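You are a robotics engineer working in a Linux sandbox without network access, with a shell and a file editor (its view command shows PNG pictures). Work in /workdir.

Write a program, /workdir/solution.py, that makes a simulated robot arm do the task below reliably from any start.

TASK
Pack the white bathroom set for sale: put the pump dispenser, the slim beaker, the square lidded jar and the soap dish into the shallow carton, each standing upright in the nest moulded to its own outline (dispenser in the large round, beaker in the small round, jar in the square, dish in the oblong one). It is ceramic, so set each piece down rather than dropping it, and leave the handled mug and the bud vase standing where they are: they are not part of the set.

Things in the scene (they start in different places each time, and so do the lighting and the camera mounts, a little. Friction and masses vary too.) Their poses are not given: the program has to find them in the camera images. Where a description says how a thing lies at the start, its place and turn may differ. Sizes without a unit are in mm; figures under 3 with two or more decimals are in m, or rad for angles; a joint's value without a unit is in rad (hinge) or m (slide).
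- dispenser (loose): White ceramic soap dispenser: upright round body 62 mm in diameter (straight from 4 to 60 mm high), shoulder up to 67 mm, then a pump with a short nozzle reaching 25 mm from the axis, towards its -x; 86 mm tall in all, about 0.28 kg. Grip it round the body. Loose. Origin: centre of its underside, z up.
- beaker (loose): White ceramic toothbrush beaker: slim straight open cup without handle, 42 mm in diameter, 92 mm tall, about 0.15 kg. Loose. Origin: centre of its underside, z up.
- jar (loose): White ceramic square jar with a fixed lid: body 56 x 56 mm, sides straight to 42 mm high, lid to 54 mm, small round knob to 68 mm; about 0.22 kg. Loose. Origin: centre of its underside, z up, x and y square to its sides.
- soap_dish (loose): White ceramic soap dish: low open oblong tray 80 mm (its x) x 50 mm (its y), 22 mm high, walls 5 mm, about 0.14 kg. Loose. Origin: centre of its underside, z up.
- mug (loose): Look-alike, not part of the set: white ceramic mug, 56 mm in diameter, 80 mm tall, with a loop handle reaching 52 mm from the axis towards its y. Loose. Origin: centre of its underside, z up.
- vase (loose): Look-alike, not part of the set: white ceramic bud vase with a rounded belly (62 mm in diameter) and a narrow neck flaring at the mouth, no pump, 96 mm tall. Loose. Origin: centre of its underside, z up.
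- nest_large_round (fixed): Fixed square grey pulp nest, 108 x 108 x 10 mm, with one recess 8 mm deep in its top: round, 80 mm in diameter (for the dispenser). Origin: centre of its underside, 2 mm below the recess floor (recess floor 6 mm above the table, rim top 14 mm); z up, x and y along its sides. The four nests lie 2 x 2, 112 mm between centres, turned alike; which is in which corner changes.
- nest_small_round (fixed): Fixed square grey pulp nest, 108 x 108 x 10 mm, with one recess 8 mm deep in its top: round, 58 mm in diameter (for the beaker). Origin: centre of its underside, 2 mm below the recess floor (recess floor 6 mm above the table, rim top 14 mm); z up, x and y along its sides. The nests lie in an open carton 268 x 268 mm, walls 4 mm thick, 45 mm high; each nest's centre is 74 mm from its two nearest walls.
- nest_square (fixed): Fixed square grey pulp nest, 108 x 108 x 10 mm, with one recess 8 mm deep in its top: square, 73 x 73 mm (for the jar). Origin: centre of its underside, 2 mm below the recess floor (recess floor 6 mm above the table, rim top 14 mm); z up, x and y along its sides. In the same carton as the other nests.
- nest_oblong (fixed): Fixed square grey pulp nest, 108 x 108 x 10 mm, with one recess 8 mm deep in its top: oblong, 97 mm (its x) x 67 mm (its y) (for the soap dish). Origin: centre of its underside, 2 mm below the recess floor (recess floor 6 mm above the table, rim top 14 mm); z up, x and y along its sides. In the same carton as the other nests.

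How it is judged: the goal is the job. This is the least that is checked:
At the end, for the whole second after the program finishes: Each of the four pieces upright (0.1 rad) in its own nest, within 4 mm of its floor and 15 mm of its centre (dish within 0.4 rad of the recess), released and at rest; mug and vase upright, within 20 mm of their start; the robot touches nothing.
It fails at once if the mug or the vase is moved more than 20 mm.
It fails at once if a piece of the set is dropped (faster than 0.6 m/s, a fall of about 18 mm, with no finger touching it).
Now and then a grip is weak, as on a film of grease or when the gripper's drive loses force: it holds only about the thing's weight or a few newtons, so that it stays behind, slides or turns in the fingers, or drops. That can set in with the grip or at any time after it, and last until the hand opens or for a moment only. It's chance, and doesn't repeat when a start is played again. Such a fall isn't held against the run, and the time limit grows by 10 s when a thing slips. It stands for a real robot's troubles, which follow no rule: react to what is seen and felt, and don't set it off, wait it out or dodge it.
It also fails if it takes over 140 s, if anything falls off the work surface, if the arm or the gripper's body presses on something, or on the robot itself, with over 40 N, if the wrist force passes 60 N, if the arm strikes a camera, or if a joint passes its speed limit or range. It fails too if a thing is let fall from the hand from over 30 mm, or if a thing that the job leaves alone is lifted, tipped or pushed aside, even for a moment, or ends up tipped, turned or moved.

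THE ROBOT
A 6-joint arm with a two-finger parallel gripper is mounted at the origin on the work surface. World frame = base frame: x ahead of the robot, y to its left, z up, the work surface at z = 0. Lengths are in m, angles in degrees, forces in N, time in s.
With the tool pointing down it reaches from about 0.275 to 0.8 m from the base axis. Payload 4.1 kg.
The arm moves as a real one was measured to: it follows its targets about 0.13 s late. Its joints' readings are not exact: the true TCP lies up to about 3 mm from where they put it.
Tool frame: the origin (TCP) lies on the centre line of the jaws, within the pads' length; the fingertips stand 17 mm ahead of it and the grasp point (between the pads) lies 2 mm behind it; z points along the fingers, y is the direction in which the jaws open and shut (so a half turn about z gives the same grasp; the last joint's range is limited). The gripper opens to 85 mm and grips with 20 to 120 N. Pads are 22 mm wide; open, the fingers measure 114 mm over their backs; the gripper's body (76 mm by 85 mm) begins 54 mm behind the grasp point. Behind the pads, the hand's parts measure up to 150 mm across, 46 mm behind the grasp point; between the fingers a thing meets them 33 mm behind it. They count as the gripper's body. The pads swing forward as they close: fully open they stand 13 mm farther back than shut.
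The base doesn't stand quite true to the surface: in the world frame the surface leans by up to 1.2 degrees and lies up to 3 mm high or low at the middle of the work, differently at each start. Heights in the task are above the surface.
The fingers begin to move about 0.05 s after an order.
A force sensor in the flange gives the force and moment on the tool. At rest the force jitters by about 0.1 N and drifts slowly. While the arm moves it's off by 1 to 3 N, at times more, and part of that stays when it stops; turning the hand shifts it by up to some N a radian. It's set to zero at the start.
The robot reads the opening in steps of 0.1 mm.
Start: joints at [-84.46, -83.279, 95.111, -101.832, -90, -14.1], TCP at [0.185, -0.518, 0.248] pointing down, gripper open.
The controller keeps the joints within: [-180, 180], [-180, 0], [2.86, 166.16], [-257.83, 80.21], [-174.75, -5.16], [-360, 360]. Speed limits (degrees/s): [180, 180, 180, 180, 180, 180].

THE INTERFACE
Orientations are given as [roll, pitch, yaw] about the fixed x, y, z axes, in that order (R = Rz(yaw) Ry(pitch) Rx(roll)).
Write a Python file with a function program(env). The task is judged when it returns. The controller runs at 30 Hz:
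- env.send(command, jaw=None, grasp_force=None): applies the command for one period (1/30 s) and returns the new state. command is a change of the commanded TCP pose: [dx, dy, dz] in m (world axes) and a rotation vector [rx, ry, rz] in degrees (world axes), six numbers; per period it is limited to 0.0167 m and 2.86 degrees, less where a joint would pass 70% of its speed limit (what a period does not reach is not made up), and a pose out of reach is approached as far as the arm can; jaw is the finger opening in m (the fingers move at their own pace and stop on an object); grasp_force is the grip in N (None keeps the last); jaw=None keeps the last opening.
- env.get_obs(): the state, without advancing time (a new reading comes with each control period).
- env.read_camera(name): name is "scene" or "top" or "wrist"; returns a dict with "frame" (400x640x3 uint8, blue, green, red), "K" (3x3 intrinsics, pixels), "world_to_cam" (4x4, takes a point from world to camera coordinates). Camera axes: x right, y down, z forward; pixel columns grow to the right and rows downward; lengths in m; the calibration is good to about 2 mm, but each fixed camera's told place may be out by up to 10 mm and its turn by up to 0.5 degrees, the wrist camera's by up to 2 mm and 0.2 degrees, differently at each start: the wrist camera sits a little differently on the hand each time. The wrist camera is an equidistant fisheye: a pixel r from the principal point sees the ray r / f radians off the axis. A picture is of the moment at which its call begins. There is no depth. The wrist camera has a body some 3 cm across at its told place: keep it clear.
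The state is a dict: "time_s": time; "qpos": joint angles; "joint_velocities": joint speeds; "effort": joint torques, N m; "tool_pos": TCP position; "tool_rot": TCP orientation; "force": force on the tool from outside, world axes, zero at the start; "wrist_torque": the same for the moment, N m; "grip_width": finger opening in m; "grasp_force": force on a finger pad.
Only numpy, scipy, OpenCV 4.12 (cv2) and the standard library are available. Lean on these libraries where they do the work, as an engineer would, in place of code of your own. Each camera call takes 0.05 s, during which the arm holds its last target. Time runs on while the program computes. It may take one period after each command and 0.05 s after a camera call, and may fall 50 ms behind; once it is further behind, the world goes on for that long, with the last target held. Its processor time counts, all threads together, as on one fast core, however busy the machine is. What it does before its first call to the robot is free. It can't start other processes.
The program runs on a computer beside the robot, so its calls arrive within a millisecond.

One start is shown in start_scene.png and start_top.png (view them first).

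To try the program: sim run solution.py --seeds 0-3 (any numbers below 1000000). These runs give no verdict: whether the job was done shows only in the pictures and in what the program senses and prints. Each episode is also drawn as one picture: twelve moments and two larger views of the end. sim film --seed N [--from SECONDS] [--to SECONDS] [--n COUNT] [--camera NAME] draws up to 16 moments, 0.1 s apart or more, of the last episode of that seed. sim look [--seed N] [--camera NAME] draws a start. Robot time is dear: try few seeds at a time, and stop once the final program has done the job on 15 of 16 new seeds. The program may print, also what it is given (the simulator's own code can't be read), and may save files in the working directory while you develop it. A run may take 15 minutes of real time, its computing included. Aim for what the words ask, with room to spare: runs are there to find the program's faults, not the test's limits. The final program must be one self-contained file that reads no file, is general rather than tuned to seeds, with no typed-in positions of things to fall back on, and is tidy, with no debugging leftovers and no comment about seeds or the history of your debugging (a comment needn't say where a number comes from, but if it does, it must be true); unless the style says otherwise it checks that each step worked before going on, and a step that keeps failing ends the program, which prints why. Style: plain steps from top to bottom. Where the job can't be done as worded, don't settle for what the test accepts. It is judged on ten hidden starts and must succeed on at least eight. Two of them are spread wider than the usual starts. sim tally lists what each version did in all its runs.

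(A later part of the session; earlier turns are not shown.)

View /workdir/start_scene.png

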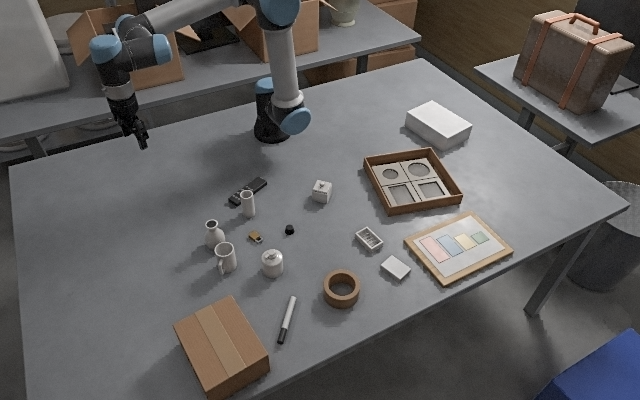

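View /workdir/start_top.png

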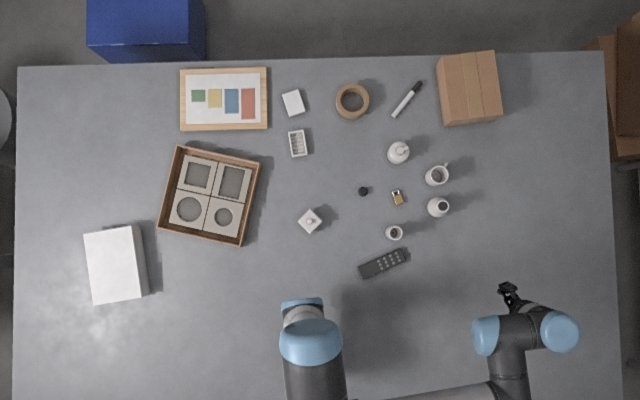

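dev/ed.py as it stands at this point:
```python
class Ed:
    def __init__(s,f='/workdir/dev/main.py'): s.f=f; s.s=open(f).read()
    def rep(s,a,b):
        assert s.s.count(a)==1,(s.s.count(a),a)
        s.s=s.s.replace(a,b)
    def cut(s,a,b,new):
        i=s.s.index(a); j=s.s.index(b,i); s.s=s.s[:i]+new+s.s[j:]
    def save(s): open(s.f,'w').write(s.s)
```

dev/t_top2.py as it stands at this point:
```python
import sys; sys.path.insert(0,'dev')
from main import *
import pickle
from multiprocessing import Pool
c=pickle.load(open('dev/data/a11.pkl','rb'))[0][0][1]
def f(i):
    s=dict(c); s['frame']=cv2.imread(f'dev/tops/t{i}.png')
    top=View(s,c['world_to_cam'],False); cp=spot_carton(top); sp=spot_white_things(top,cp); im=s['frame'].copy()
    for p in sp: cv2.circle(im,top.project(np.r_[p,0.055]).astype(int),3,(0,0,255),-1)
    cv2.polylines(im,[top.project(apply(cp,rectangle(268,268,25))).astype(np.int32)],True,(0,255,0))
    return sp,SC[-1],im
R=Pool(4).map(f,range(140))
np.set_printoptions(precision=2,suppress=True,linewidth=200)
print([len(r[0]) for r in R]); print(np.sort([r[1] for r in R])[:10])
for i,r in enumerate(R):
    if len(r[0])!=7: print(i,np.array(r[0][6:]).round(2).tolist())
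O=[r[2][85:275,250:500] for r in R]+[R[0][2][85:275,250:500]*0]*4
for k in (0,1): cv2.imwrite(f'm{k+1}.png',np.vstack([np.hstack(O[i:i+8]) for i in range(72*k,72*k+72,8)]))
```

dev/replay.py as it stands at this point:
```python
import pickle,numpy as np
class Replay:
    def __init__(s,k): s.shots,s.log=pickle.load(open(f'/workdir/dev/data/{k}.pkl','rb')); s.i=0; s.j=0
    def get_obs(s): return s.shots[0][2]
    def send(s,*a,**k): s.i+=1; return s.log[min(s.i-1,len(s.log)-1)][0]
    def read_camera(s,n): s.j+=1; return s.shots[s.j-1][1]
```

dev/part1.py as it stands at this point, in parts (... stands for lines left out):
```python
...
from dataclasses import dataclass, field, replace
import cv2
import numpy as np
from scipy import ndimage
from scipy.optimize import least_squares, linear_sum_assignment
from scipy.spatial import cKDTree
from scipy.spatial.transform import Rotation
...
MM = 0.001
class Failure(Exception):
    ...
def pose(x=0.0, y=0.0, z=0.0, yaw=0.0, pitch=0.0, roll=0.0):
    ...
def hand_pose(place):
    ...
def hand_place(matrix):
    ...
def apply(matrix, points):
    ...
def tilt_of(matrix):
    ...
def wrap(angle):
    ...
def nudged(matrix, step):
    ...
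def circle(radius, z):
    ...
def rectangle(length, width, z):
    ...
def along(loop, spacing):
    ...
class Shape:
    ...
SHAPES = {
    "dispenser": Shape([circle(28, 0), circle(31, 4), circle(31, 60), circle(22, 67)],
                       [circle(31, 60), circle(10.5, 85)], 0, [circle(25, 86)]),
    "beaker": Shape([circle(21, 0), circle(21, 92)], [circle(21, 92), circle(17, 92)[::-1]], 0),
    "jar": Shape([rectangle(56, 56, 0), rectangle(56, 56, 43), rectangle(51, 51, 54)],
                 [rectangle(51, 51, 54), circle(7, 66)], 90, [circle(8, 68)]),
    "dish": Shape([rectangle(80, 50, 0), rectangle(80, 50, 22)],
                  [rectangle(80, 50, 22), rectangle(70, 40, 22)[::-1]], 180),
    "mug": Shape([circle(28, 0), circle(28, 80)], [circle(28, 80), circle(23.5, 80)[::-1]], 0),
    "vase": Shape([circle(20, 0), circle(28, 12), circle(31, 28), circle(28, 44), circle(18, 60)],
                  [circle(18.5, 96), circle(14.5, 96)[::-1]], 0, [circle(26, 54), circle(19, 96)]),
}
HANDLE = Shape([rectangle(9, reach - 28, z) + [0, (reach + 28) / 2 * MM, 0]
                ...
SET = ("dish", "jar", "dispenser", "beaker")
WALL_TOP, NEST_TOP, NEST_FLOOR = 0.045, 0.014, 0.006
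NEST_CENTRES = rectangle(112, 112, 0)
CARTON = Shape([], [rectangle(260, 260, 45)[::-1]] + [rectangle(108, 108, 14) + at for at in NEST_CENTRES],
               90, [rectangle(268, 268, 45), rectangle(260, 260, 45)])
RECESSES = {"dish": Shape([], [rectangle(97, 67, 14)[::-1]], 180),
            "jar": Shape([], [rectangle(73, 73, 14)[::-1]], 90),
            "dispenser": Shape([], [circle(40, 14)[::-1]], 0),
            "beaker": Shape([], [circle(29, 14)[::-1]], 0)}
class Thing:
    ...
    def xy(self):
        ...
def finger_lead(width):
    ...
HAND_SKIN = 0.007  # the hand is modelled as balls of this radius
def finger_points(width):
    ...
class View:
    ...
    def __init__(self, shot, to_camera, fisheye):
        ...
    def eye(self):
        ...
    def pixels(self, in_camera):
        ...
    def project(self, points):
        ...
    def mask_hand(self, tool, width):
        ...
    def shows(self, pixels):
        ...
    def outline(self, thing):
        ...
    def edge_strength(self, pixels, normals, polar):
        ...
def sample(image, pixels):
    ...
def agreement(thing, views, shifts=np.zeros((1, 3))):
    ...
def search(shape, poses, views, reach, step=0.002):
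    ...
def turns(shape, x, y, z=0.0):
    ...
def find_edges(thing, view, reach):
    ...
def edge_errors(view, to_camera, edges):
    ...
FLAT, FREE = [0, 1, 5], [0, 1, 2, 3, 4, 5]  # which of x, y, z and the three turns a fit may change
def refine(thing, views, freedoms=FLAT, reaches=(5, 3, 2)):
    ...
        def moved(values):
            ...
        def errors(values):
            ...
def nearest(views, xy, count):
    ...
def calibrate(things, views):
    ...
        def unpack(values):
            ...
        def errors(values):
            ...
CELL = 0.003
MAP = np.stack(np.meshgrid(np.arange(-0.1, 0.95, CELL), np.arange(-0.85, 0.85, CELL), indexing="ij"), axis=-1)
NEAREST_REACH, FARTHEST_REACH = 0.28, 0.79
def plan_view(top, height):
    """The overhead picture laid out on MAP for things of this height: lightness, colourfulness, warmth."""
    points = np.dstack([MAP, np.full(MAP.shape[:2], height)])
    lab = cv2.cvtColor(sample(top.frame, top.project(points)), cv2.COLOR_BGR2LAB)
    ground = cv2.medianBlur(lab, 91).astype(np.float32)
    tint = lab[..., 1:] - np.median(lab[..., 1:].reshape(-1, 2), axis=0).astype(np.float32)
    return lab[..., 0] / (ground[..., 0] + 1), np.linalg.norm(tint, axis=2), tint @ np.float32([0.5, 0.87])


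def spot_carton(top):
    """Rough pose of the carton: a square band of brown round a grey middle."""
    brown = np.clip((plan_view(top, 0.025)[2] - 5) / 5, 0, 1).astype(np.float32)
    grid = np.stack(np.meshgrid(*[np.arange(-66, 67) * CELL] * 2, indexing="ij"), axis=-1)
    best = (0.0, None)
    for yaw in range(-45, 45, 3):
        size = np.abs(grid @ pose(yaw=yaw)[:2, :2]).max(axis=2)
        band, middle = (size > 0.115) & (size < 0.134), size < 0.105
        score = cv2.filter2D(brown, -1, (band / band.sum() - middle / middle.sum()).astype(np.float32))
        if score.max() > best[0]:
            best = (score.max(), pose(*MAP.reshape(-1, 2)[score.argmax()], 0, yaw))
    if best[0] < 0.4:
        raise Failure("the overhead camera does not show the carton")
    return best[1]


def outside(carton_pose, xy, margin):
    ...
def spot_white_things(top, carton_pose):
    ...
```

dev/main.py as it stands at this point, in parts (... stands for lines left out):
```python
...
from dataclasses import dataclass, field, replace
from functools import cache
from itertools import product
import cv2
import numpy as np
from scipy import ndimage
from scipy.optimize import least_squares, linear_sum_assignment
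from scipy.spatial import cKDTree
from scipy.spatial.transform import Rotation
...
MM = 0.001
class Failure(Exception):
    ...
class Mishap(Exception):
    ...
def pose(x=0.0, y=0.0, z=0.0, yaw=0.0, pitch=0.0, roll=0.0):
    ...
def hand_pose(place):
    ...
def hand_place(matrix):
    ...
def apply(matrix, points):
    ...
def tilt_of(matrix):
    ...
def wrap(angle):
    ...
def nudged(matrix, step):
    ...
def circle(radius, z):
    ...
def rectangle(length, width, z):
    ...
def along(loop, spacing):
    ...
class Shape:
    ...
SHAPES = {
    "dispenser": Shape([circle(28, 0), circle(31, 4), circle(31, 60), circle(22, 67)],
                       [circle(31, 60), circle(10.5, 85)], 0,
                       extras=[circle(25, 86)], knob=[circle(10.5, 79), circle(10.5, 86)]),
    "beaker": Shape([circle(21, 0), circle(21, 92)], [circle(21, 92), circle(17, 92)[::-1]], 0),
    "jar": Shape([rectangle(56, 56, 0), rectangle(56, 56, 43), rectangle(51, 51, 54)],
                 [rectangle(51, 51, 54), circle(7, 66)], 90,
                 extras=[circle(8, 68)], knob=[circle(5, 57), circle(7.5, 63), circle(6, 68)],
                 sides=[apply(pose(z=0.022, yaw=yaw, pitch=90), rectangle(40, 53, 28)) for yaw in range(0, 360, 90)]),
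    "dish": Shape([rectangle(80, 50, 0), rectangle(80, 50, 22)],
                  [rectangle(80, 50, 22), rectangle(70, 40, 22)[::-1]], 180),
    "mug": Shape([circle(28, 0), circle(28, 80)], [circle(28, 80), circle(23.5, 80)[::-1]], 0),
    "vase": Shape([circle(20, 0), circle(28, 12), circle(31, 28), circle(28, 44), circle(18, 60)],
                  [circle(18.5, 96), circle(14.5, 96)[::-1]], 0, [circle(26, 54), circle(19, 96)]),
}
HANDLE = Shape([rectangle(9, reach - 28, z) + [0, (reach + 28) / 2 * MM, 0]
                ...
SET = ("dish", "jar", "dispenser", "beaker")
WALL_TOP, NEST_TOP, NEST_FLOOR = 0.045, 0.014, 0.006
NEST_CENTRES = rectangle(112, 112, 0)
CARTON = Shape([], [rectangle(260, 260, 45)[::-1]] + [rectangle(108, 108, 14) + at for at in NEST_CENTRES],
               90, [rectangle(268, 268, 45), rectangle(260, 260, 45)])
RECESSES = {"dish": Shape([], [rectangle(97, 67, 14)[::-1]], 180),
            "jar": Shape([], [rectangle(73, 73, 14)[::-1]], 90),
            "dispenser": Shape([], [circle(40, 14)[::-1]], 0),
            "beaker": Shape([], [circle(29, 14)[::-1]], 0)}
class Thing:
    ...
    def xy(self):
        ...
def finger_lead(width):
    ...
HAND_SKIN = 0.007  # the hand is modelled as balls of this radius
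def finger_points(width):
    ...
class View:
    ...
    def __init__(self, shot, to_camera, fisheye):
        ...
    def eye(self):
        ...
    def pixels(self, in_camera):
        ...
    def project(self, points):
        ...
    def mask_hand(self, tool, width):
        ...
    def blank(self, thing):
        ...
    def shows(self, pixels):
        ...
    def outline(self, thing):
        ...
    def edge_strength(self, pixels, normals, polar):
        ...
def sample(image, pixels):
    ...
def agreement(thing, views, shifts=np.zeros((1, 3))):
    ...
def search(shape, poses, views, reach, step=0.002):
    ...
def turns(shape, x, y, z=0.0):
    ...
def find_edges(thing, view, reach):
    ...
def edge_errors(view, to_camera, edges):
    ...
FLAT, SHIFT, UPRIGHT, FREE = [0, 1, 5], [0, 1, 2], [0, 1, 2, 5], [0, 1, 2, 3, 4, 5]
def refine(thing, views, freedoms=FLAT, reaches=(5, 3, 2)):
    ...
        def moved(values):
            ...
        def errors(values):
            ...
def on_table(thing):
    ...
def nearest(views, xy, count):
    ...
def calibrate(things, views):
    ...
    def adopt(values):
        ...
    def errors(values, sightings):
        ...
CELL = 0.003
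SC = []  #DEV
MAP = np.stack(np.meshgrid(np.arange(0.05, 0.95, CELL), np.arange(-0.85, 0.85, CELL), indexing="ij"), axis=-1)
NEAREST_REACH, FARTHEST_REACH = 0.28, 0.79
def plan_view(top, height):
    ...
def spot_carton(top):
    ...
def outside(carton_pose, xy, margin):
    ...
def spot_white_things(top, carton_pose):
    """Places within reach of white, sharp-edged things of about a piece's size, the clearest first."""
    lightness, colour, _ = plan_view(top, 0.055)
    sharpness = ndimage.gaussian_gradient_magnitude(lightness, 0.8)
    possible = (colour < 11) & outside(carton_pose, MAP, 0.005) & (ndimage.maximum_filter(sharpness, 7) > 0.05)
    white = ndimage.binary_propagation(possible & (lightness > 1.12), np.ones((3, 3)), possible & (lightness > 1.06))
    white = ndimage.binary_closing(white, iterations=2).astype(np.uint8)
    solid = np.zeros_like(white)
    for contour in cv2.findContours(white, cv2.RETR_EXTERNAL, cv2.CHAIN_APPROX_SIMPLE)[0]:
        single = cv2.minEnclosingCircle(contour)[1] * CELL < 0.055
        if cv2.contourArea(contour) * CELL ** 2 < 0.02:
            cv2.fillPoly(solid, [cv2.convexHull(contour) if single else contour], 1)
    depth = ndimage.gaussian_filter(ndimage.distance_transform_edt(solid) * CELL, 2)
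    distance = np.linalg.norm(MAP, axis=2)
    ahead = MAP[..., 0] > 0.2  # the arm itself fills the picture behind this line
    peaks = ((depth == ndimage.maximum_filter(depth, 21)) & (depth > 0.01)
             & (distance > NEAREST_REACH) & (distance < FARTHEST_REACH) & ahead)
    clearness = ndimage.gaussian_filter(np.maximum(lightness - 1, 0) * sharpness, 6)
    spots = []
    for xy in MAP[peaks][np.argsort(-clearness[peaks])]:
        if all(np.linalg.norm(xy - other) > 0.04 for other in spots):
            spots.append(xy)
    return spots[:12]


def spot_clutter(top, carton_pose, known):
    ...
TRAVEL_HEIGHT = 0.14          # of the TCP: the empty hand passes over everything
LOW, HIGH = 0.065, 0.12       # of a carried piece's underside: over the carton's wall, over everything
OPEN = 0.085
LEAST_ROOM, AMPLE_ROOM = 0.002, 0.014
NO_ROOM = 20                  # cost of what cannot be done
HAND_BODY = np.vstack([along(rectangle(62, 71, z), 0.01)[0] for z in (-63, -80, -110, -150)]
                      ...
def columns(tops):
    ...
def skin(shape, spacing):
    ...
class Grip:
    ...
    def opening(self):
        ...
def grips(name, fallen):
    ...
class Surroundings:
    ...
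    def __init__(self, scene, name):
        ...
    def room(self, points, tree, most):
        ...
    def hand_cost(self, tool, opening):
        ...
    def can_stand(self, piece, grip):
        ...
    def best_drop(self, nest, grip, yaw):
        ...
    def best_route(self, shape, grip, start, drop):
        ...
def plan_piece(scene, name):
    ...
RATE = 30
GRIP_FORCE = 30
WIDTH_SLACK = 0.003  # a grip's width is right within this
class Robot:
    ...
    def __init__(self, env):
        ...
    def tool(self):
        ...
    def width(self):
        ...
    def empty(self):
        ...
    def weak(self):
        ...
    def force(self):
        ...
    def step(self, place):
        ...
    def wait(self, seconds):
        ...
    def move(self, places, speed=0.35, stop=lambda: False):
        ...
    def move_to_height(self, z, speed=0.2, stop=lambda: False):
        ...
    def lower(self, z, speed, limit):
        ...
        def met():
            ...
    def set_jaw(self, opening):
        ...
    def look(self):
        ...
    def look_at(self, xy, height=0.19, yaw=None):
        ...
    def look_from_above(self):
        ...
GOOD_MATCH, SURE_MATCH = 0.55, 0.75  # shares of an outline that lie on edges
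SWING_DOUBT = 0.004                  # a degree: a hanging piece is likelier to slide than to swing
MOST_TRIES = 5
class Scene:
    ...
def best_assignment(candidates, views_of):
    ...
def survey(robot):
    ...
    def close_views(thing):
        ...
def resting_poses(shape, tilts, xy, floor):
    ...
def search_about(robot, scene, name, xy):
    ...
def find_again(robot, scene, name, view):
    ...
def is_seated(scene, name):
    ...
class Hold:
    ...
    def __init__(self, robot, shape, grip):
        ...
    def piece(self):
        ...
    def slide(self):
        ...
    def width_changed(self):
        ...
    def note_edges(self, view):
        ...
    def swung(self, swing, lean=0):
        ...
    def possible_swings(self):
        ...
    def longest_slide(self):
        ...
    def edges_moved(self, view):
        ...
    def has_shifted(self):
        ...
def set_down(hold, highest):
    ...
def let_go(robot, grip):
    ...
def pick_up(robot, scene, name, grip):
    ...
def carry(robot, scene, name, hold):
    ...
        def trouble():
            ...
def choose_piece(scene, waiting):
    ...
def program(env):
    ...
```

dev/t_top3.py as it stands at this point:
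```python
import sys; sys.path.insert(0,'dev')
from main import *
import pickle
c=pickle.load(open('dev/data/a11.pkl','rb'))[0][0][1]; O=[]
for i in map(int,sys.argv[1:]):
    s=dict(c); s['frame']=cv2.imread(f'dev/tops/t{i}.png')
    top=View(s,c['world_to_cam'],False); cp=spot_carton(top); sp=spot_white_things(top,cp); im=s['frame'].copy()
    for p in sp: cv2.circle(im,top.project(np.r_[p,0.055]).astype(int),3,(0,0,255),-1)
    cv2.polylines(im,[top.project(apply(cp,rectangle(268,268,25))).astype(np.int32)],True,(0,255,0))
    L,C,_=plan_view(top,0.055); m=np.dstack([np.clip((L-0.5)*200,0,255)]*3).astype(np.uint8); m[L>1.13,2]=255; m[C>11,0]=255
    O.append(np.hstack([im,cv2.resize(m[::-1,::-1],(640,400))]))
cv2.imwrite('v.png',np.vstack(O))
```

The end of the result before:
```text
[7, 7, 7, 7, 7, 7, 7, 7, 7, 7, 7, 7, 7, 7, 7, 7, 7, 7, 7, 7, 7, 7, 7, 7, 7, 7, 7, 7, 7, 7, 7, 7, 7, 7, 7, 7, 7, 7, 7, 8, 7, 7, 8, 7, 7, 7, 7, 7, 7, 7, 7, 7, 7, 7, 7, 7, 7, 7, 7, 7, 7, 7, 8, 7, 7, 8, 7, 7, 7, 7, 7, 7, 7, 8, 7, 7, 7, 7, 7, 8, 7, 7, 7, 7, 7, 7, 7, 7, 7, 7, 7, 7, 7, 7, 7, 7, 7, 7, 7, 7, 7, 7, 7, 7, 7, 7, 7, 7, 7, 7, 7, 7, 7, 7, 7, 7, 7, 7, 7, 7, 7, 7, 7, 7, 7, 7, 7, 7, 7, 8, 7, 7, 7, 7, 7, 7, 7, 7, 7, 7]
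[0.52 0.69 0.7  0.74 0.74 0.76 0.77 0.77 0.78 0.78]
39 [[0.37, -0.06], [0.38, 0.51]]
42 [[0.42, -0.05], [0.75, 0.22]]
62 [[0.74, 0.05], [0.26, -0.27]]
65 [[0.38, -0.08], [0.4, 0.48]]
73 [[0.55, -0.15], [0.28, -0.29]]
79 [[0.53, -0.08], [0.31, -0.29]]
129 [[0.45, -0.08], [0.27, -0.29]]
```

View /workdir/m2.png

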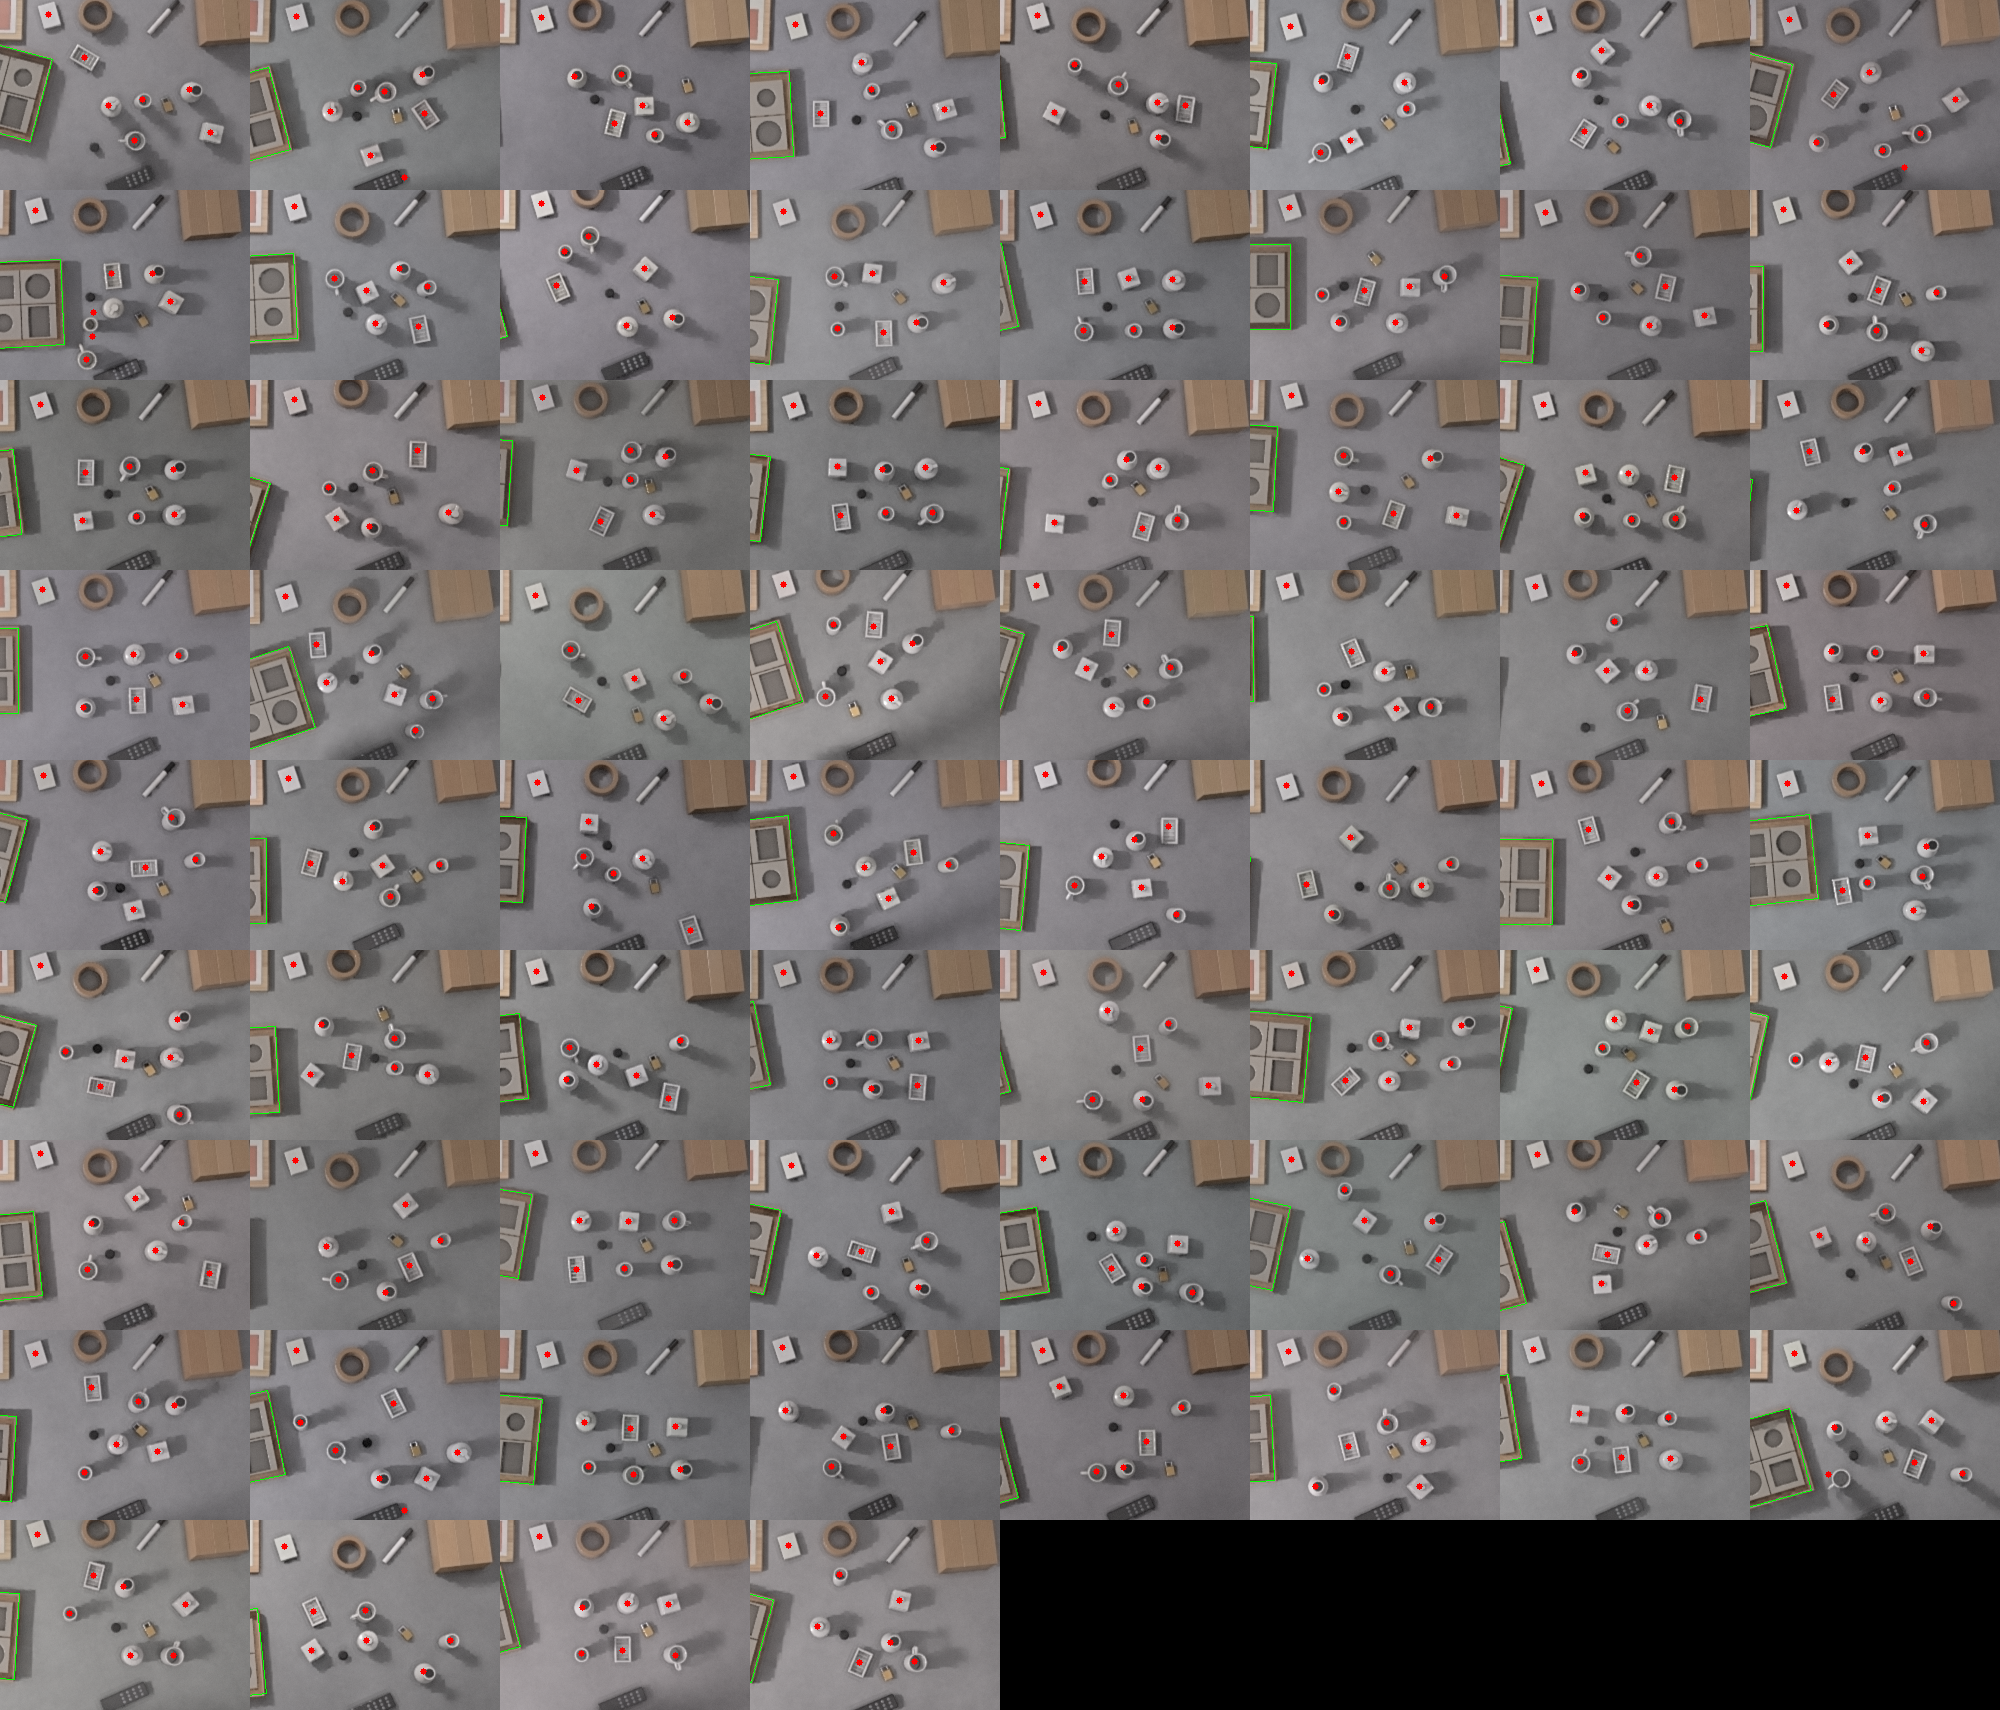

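```bash
cd /workdir; python3 - <<'E'
import sys; sys.path.insert(0,'/workdir/dev')
from ed import Ed
e=Ed()
e.rep('''    ground = cv2.medianBlur(lab, 91).astype(np.float32)
''','''    coarse = ndimage.percentile_filter(lab[2::5, 2::5, 0].astype(np.float32), 68, size=15)
    ground = cv2.resize(ndimage.gaussian_filter(coarse, 1), MAP.shape[1::-1])
''')
e.rep('(ground[..., 0] + 1)','(ground + 1)')
e.rep('lightness > 1.12)','lightness > 1.1)');e.rep('lightness > 1.06)','lightness > 1.05)')
e.rep('best[0] < 0.4','best[0] < 0.3')
e.rep('(plan_view(top, 0.025)[2] - 5) / 5','(plan_view(top, 0.025)[2] - 4) / 4')
e.save()
E
OMP_NUM_THREADS=1 python3 dev/t_top2.py
```

View /workdir/m2.png

View /workdir/m1.png

```text
[8, 8, 8, 8, 7, 7, 8, 8, 8, 7, 8, 7, 7, 7, 9, 7, 7, 10, 7, 7, 8, 9, 7, 7, 9, 7, 7, 7, 7, 8, 7, 8, 8, 9, 7, 7, 7, 7, 7, 7, 7, 8, 7, 7, 7, 8, 8, 8, 9, 7, 7, 7, 9, 8, 7, 7, 7, 7, 7, 7, 8, 8, 7, 8, 8, 7, 7, 7, 7, 7, 8, 7, 8, 8, 7, 9, 7, 8, 7, 9, 7, 7, 7, 8, 8, 7, 7, 8, 8, 7, 10, 7, 8, 7, 7, 7, 8, 7, 7, 8, 8, 8, 7, 7, 8, 8, 7, 7, 7, 7, 8, 9, 8, 7, 7, 8, 7, 8, 7, 7, 7, 7, 7, 7, 7, 7, 7, 8, 8, 8, 8, 9, 8, 8, 7, 7, 9, 7, 9, 8]
[0.56 0.63 0.63 0.67 0.68 0.7  0.72 0.72 0.74 0.74]
0 [[0.37, -0.26], [0.76, 0.18]]
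1 [[0.44, -0.03], [0.75, 0.21]]
2 [[0.61, -0.09], [0.73, 0.24]]
3 [[0.62, -0.11], [0.74, 0.26]]
6 [[0.75, 0.07], [0.71, 0.25]]
7 [[0.42, -0.22], [0.38, 0.58]]
8 [[0.76, 0.05], [0.72, 0.24]]
10 [[0.42, -0.07], [0.75, 0.18]]
14 [[0.51, -0.04], [0.35, 0.58], [0.34, 0.7]]
17 [[0.41, -0.07], [0.38, 0.59], [0.73, 0.24], [0.2, 0.57]]
20 [[0.43, -0.15], [0.37, 0.59]]
21 [[0.46, -0.2], [0.22, 0.58], [0.4, 0.6]]
24 [[0.41, -0.07], [0.36, 0.59], [0.71, 0.25]]
29 [[0.51, -0.2], [0.34, 0.59]]
31 [[0.64, 0.02], [0.34, 0.57]]
32 [[0.62, -0.41], [0.37, 0.57]]
33 [[0.4, -0.07], [0.21, 0.56], [0.39, 0.59]]
41 [[0.76, 0.08], [0.35, 0.6]]
45 [[0.54, -0.05], [0.76, 0.2]]
46 [[0.37, -0.18], [0.75, 0.22]]
47 [[0.75, 0.07], [0.34, 0.6]]
48 [[0.42, -0.47], [0.21, 0.56], [0.39, 0.58]]
52 [[0.41, -0.02], [0.7, 0.25], [0.36, 0.6]]
53 [[0.52, 0.03], [0.37, 0.59]]
60 [[0.56, -0.03], [0.35, 0.69]]
61 [[0.49, -0.2], [0.36, 0.59]]
63 [[0.4, -0.39], [0.73, 0.25]]
64 [[0.38, -0.04], [0.74, 0.21]]
70 [[0.78, 0.05], [0.4, 0.58]]
72 [[0.64, -0.08], [0.77, 0.17]]
73 [[0.55, -0.15], [0.38, 0.59]]
75 [[0.54, -0.19], [0.7, 0.22], [0.37, 0.59]]
77 [[0.35, -0.04], [0.35, 0.59]]
79 [[0.54, -0.08], [0.36, 0.59], [0.34, 0.71]]
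83 [[0.73, 0.21], [0.39, -0.09]]
84 [[0.39, -0.08], [0.34, 0.59]]
87 [[0.76, 0.08], [0.35, 0.61]]
88 [[0.75, 0.06], [0.34, 0.58]]
90 [[0.38, -0.13], [0.38, 0.58], [0.73, 0.25], [0.36, 0.69]]
92 [[0.51, -0.16], [0.36, 0.61]]
96 [[0.55, -0.08], [0.35, 0.57]]
99 [[0.43, -0.05], [0.37, 0.61]]
100 [[0.77, 0.07], [0.38, 0.62]]
101 [[0.45, -0.05], [0.73, 0.26]]
104 [[0.77, 0.05], [0.21, 0.57]]
105 [[0.5, -0.01], [0.72, 0.25]]
110 [[0.63, -0.35], [0.37, 0.59]]
111 [[0.44, -0.18], [0.73, 0.2], [0.36, 0.6]]
112 [[0.4, -0.13], [0.36, 0.58]]
115 [[0.41, -0.07], [0.35, 0.6]]
117 [[0.42, -0.11], [0.35, 0.58]]
127 [[0.6, -0.24], [0.73, 0.19]]
128 [[0.38, -0.08], [0.35, 0.6]]
129 [[0.45, -0.08], [0.37, 0.58]]
130 [[0.4, -0.09], [0.36, 0.58]]
131 [[0.4, -0.07], [0.36, 0.59], [0.34, 0.7]]
132 [[0.38, -0.11], [0.71, 0.24]]
133 [[0.64, -0.08], [0.34, 0.59]]
136 [[0.53, -0.03], [0.73, 0.25], [0.38, 0.59]]
138 [[0.4, -0.07], [0.38, 0.59], [0.2, 0.57]]
139 [[0.38, -0.16], [0.35, 0.59]]
```

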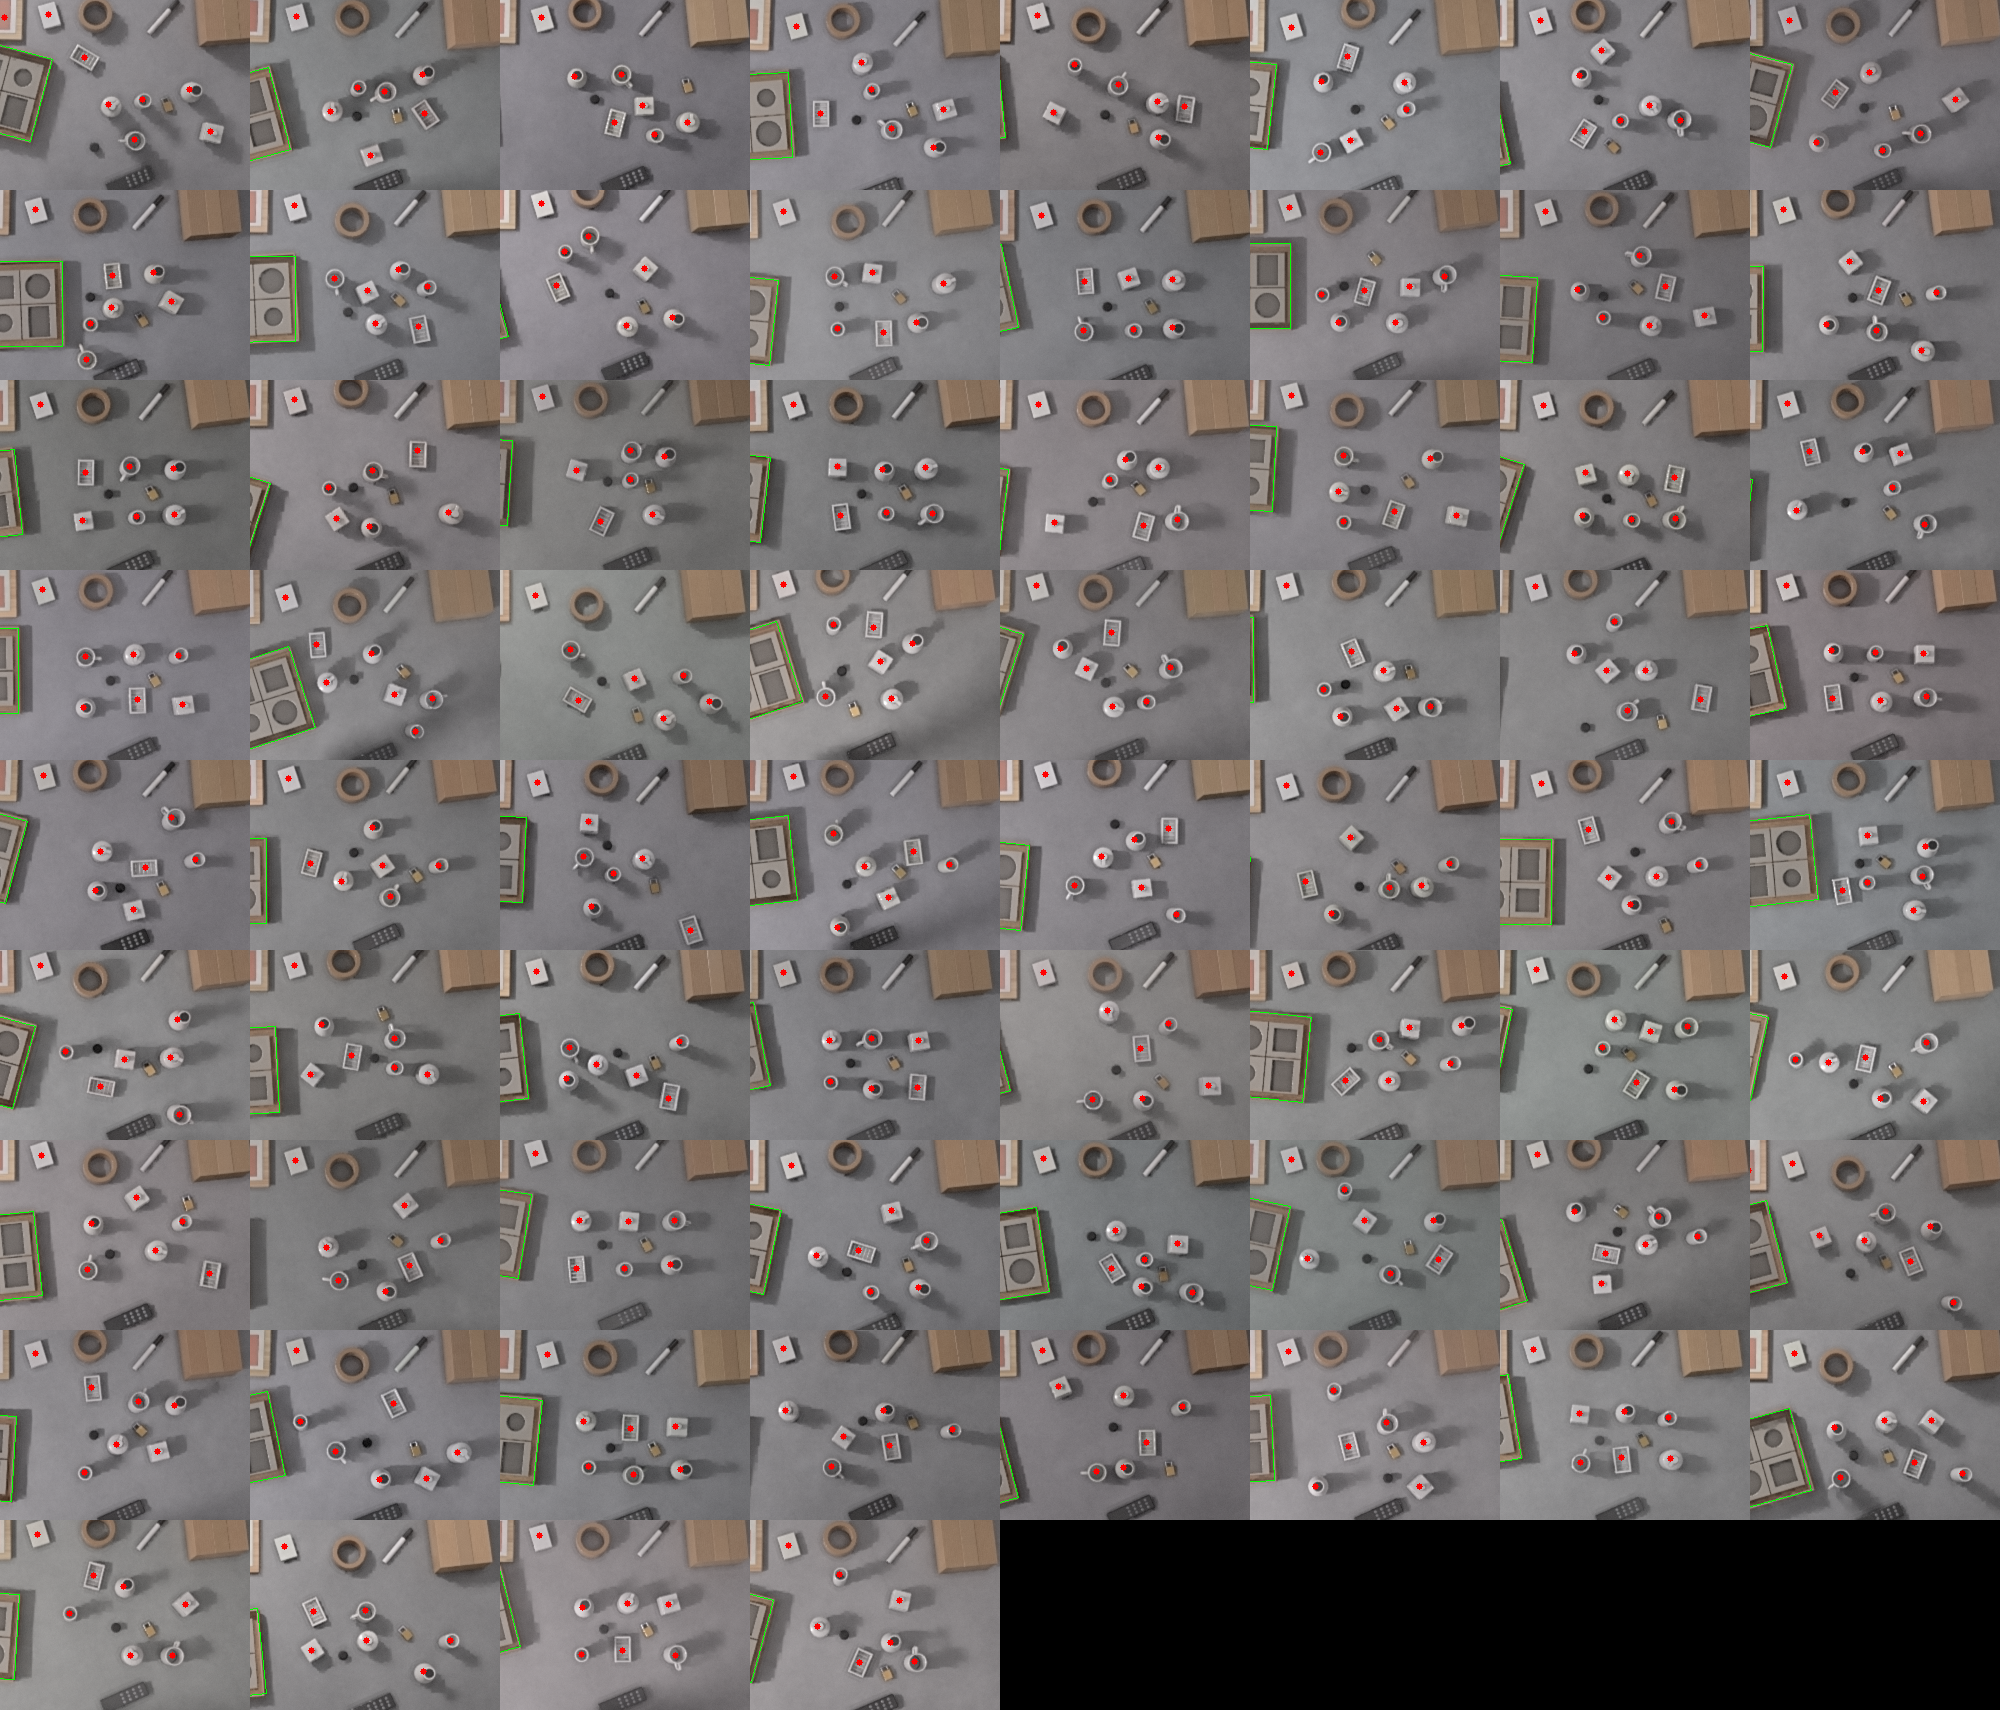

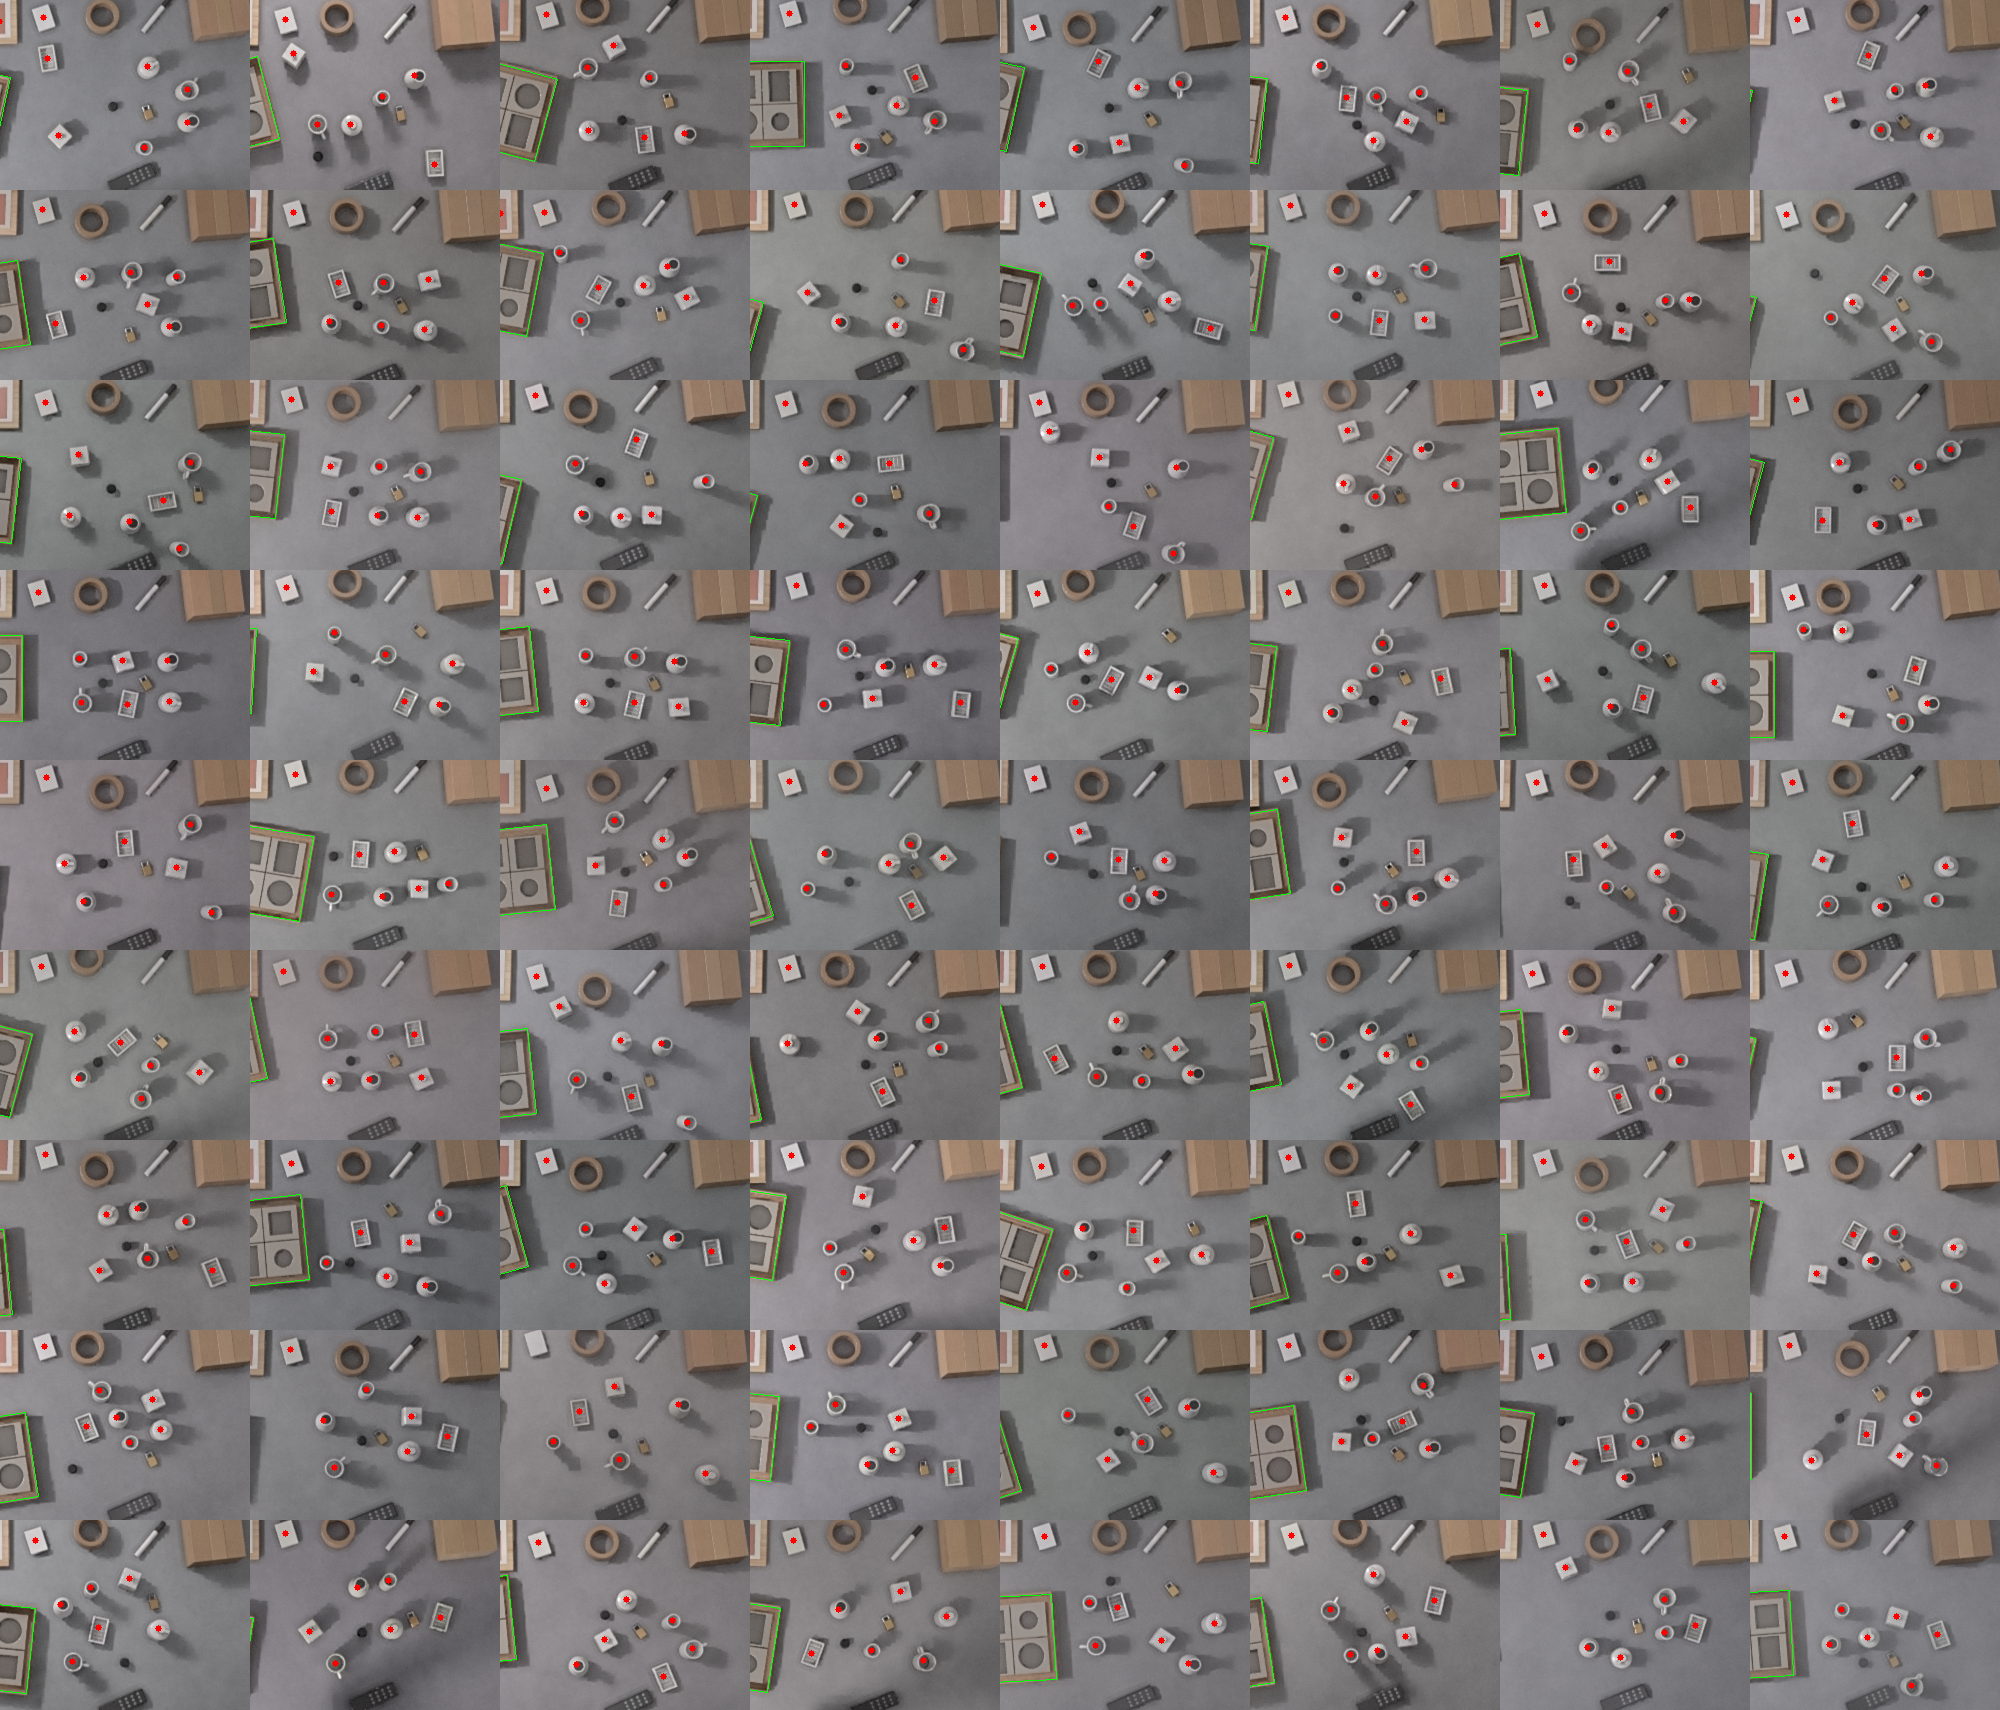

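```bash
cd /workdir; cat > dev/t_top4.py <<'E'
import sys; sys.path.insert(0,'dev')
from main import *
import pickle
from multiprocessing import Pool
c=pickle.load(open('dev/data/a11.pkl','rb'))[0][0][1]
def f(i):
    s=dict(c); s['frame']=cv2.imread(f'dev/tops/t{i}.png')
    top=View(s,c['world_to_cam'],False); cp=spot_carton(top); sp=spot_white_things(top,cp)
    t=refine(search(CARTON,[cp@pose(yaw=y) for y in range(-10,11,2)],[top],0.04,0.002),[top],reaches=(2,1))
    d=np.linalg.inv(cp)@t.pose
    return np.array(sp),np.linalg.norm(d[:2,3]),np.degrees(np.arctan2(d[1,0],d[0,0]))
R=Pool(4).map(f,range(140))
if len(sys.argv)>1: pickle.dump(R,open('dev/data/spots.pk','wb'))
G=pickle.load(open('dev/data/spots.pk','rb'))
print([len(r[0]) for r in R]); print(np.sort([r[1] for r in R])[-5:],np.sort([abs(r[2]) for r in R])[-5:])
print(np.sort([max(np.linalg.norm(r[0]-p,axis=1).min() for p in g[0] if p[1]<0.12) for r,g in zip(R,G)])[-6:])
E
OMP_NUM_THREADS=1 python3 dev/t_top4.py save; sed -i 's/np.float32), 68, size=15)/np.float32), 64, size=27)/' dev/main.py;  OMP_NUM_THREADS=1 python3 dev/t_top4.py
```

```text
[8, 8, 8, 8, 7, 7, 8, 8, 8, 7, 8, 7, 7, 7, 9, 7, 7, 10, 7, 7, 8, 9, 7, 7, 9, 7, 7, 7, 7, 8, 7, 8, 8, 9, 7, 7, 7, 7, 7, 7, 7, 8, 7, 7, 7, 8, 8, 8, 9, 7, 7, 7, 9, 8, 7, 7, 7, 7, 7, 7, 8, 8, 7, 8, 8, 7, 7, 7, 7, 7, 8, 7, 8, 8, 7, 9, 7, 8, 7, 9, 7, 7, 7, 8, 8, 7, 7, 8, 8, 7, 10, 7, 8, 7, 7, 7, 8, 7, 7, 8, 8, 8, 7, 7, 8, 8, 7, 7, 7, 7, 8, 9, 8, 7, 7, 8, 7, 8, 7, 7, 7, 7, 7, 7, 7, 7, 7, 8, 8, 8, 8, 9, 8, 8, 7, 7, 9, 7, 9, 8]
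[0.00474344 0.00481985 0.00509458 0.00538999 0.00583763] [1.84408162 1.90456549 2.11379593 2.14307734 2.77902168]
[0. 0. 0. 0. 0. 0.]
[7, 7, 7, 7, 7, 7, 7, 7, 7, 7, 7, 7, 7, 7, 7, 7, 7, 7, 7, 7, 7, 7, 7, 7, 7, 7, 7, 7, 7, 7, 7, 7, 7, 7, 7, 7, 7, 7, 7, 8, 7, 7, 7, 7, 7, 7, 7, 7, 7, 7, 7, 7, 7, 7, 7, 7, 7, 7, 6, 7, 7, 7, 7, 7, 7, 7, 7, 7, 7, 7, 7, 7, 7, 7, 7, 7, 7, 7, 7, 7, 7, 7, 7, 7, 7, 7, 7, 7, 7, 7, 7, 7, 7, 7, 7, 7, 7, 7, 7, 7, 7, 7, 7, 7, 7, 7, 7, 7, 7, 7, 7, 7, 7, 7, 7, 7, 7, 7, 7, 7, 7, 7, 7, 7, 7, 7, 7, 7, 7, 7, 7, 7, 7, 7, 7, 7, 7, 7, 7, 7]
[0.00474344 0.00481985 0.00509458 0.00538999 0.00583763] [1.84408162 1.90456549 2.11379593 2.14307734 2.77902168]
[0.0067082  0.00948683 0.00948683 0.00948683 0.00948683 0.00948683]
```

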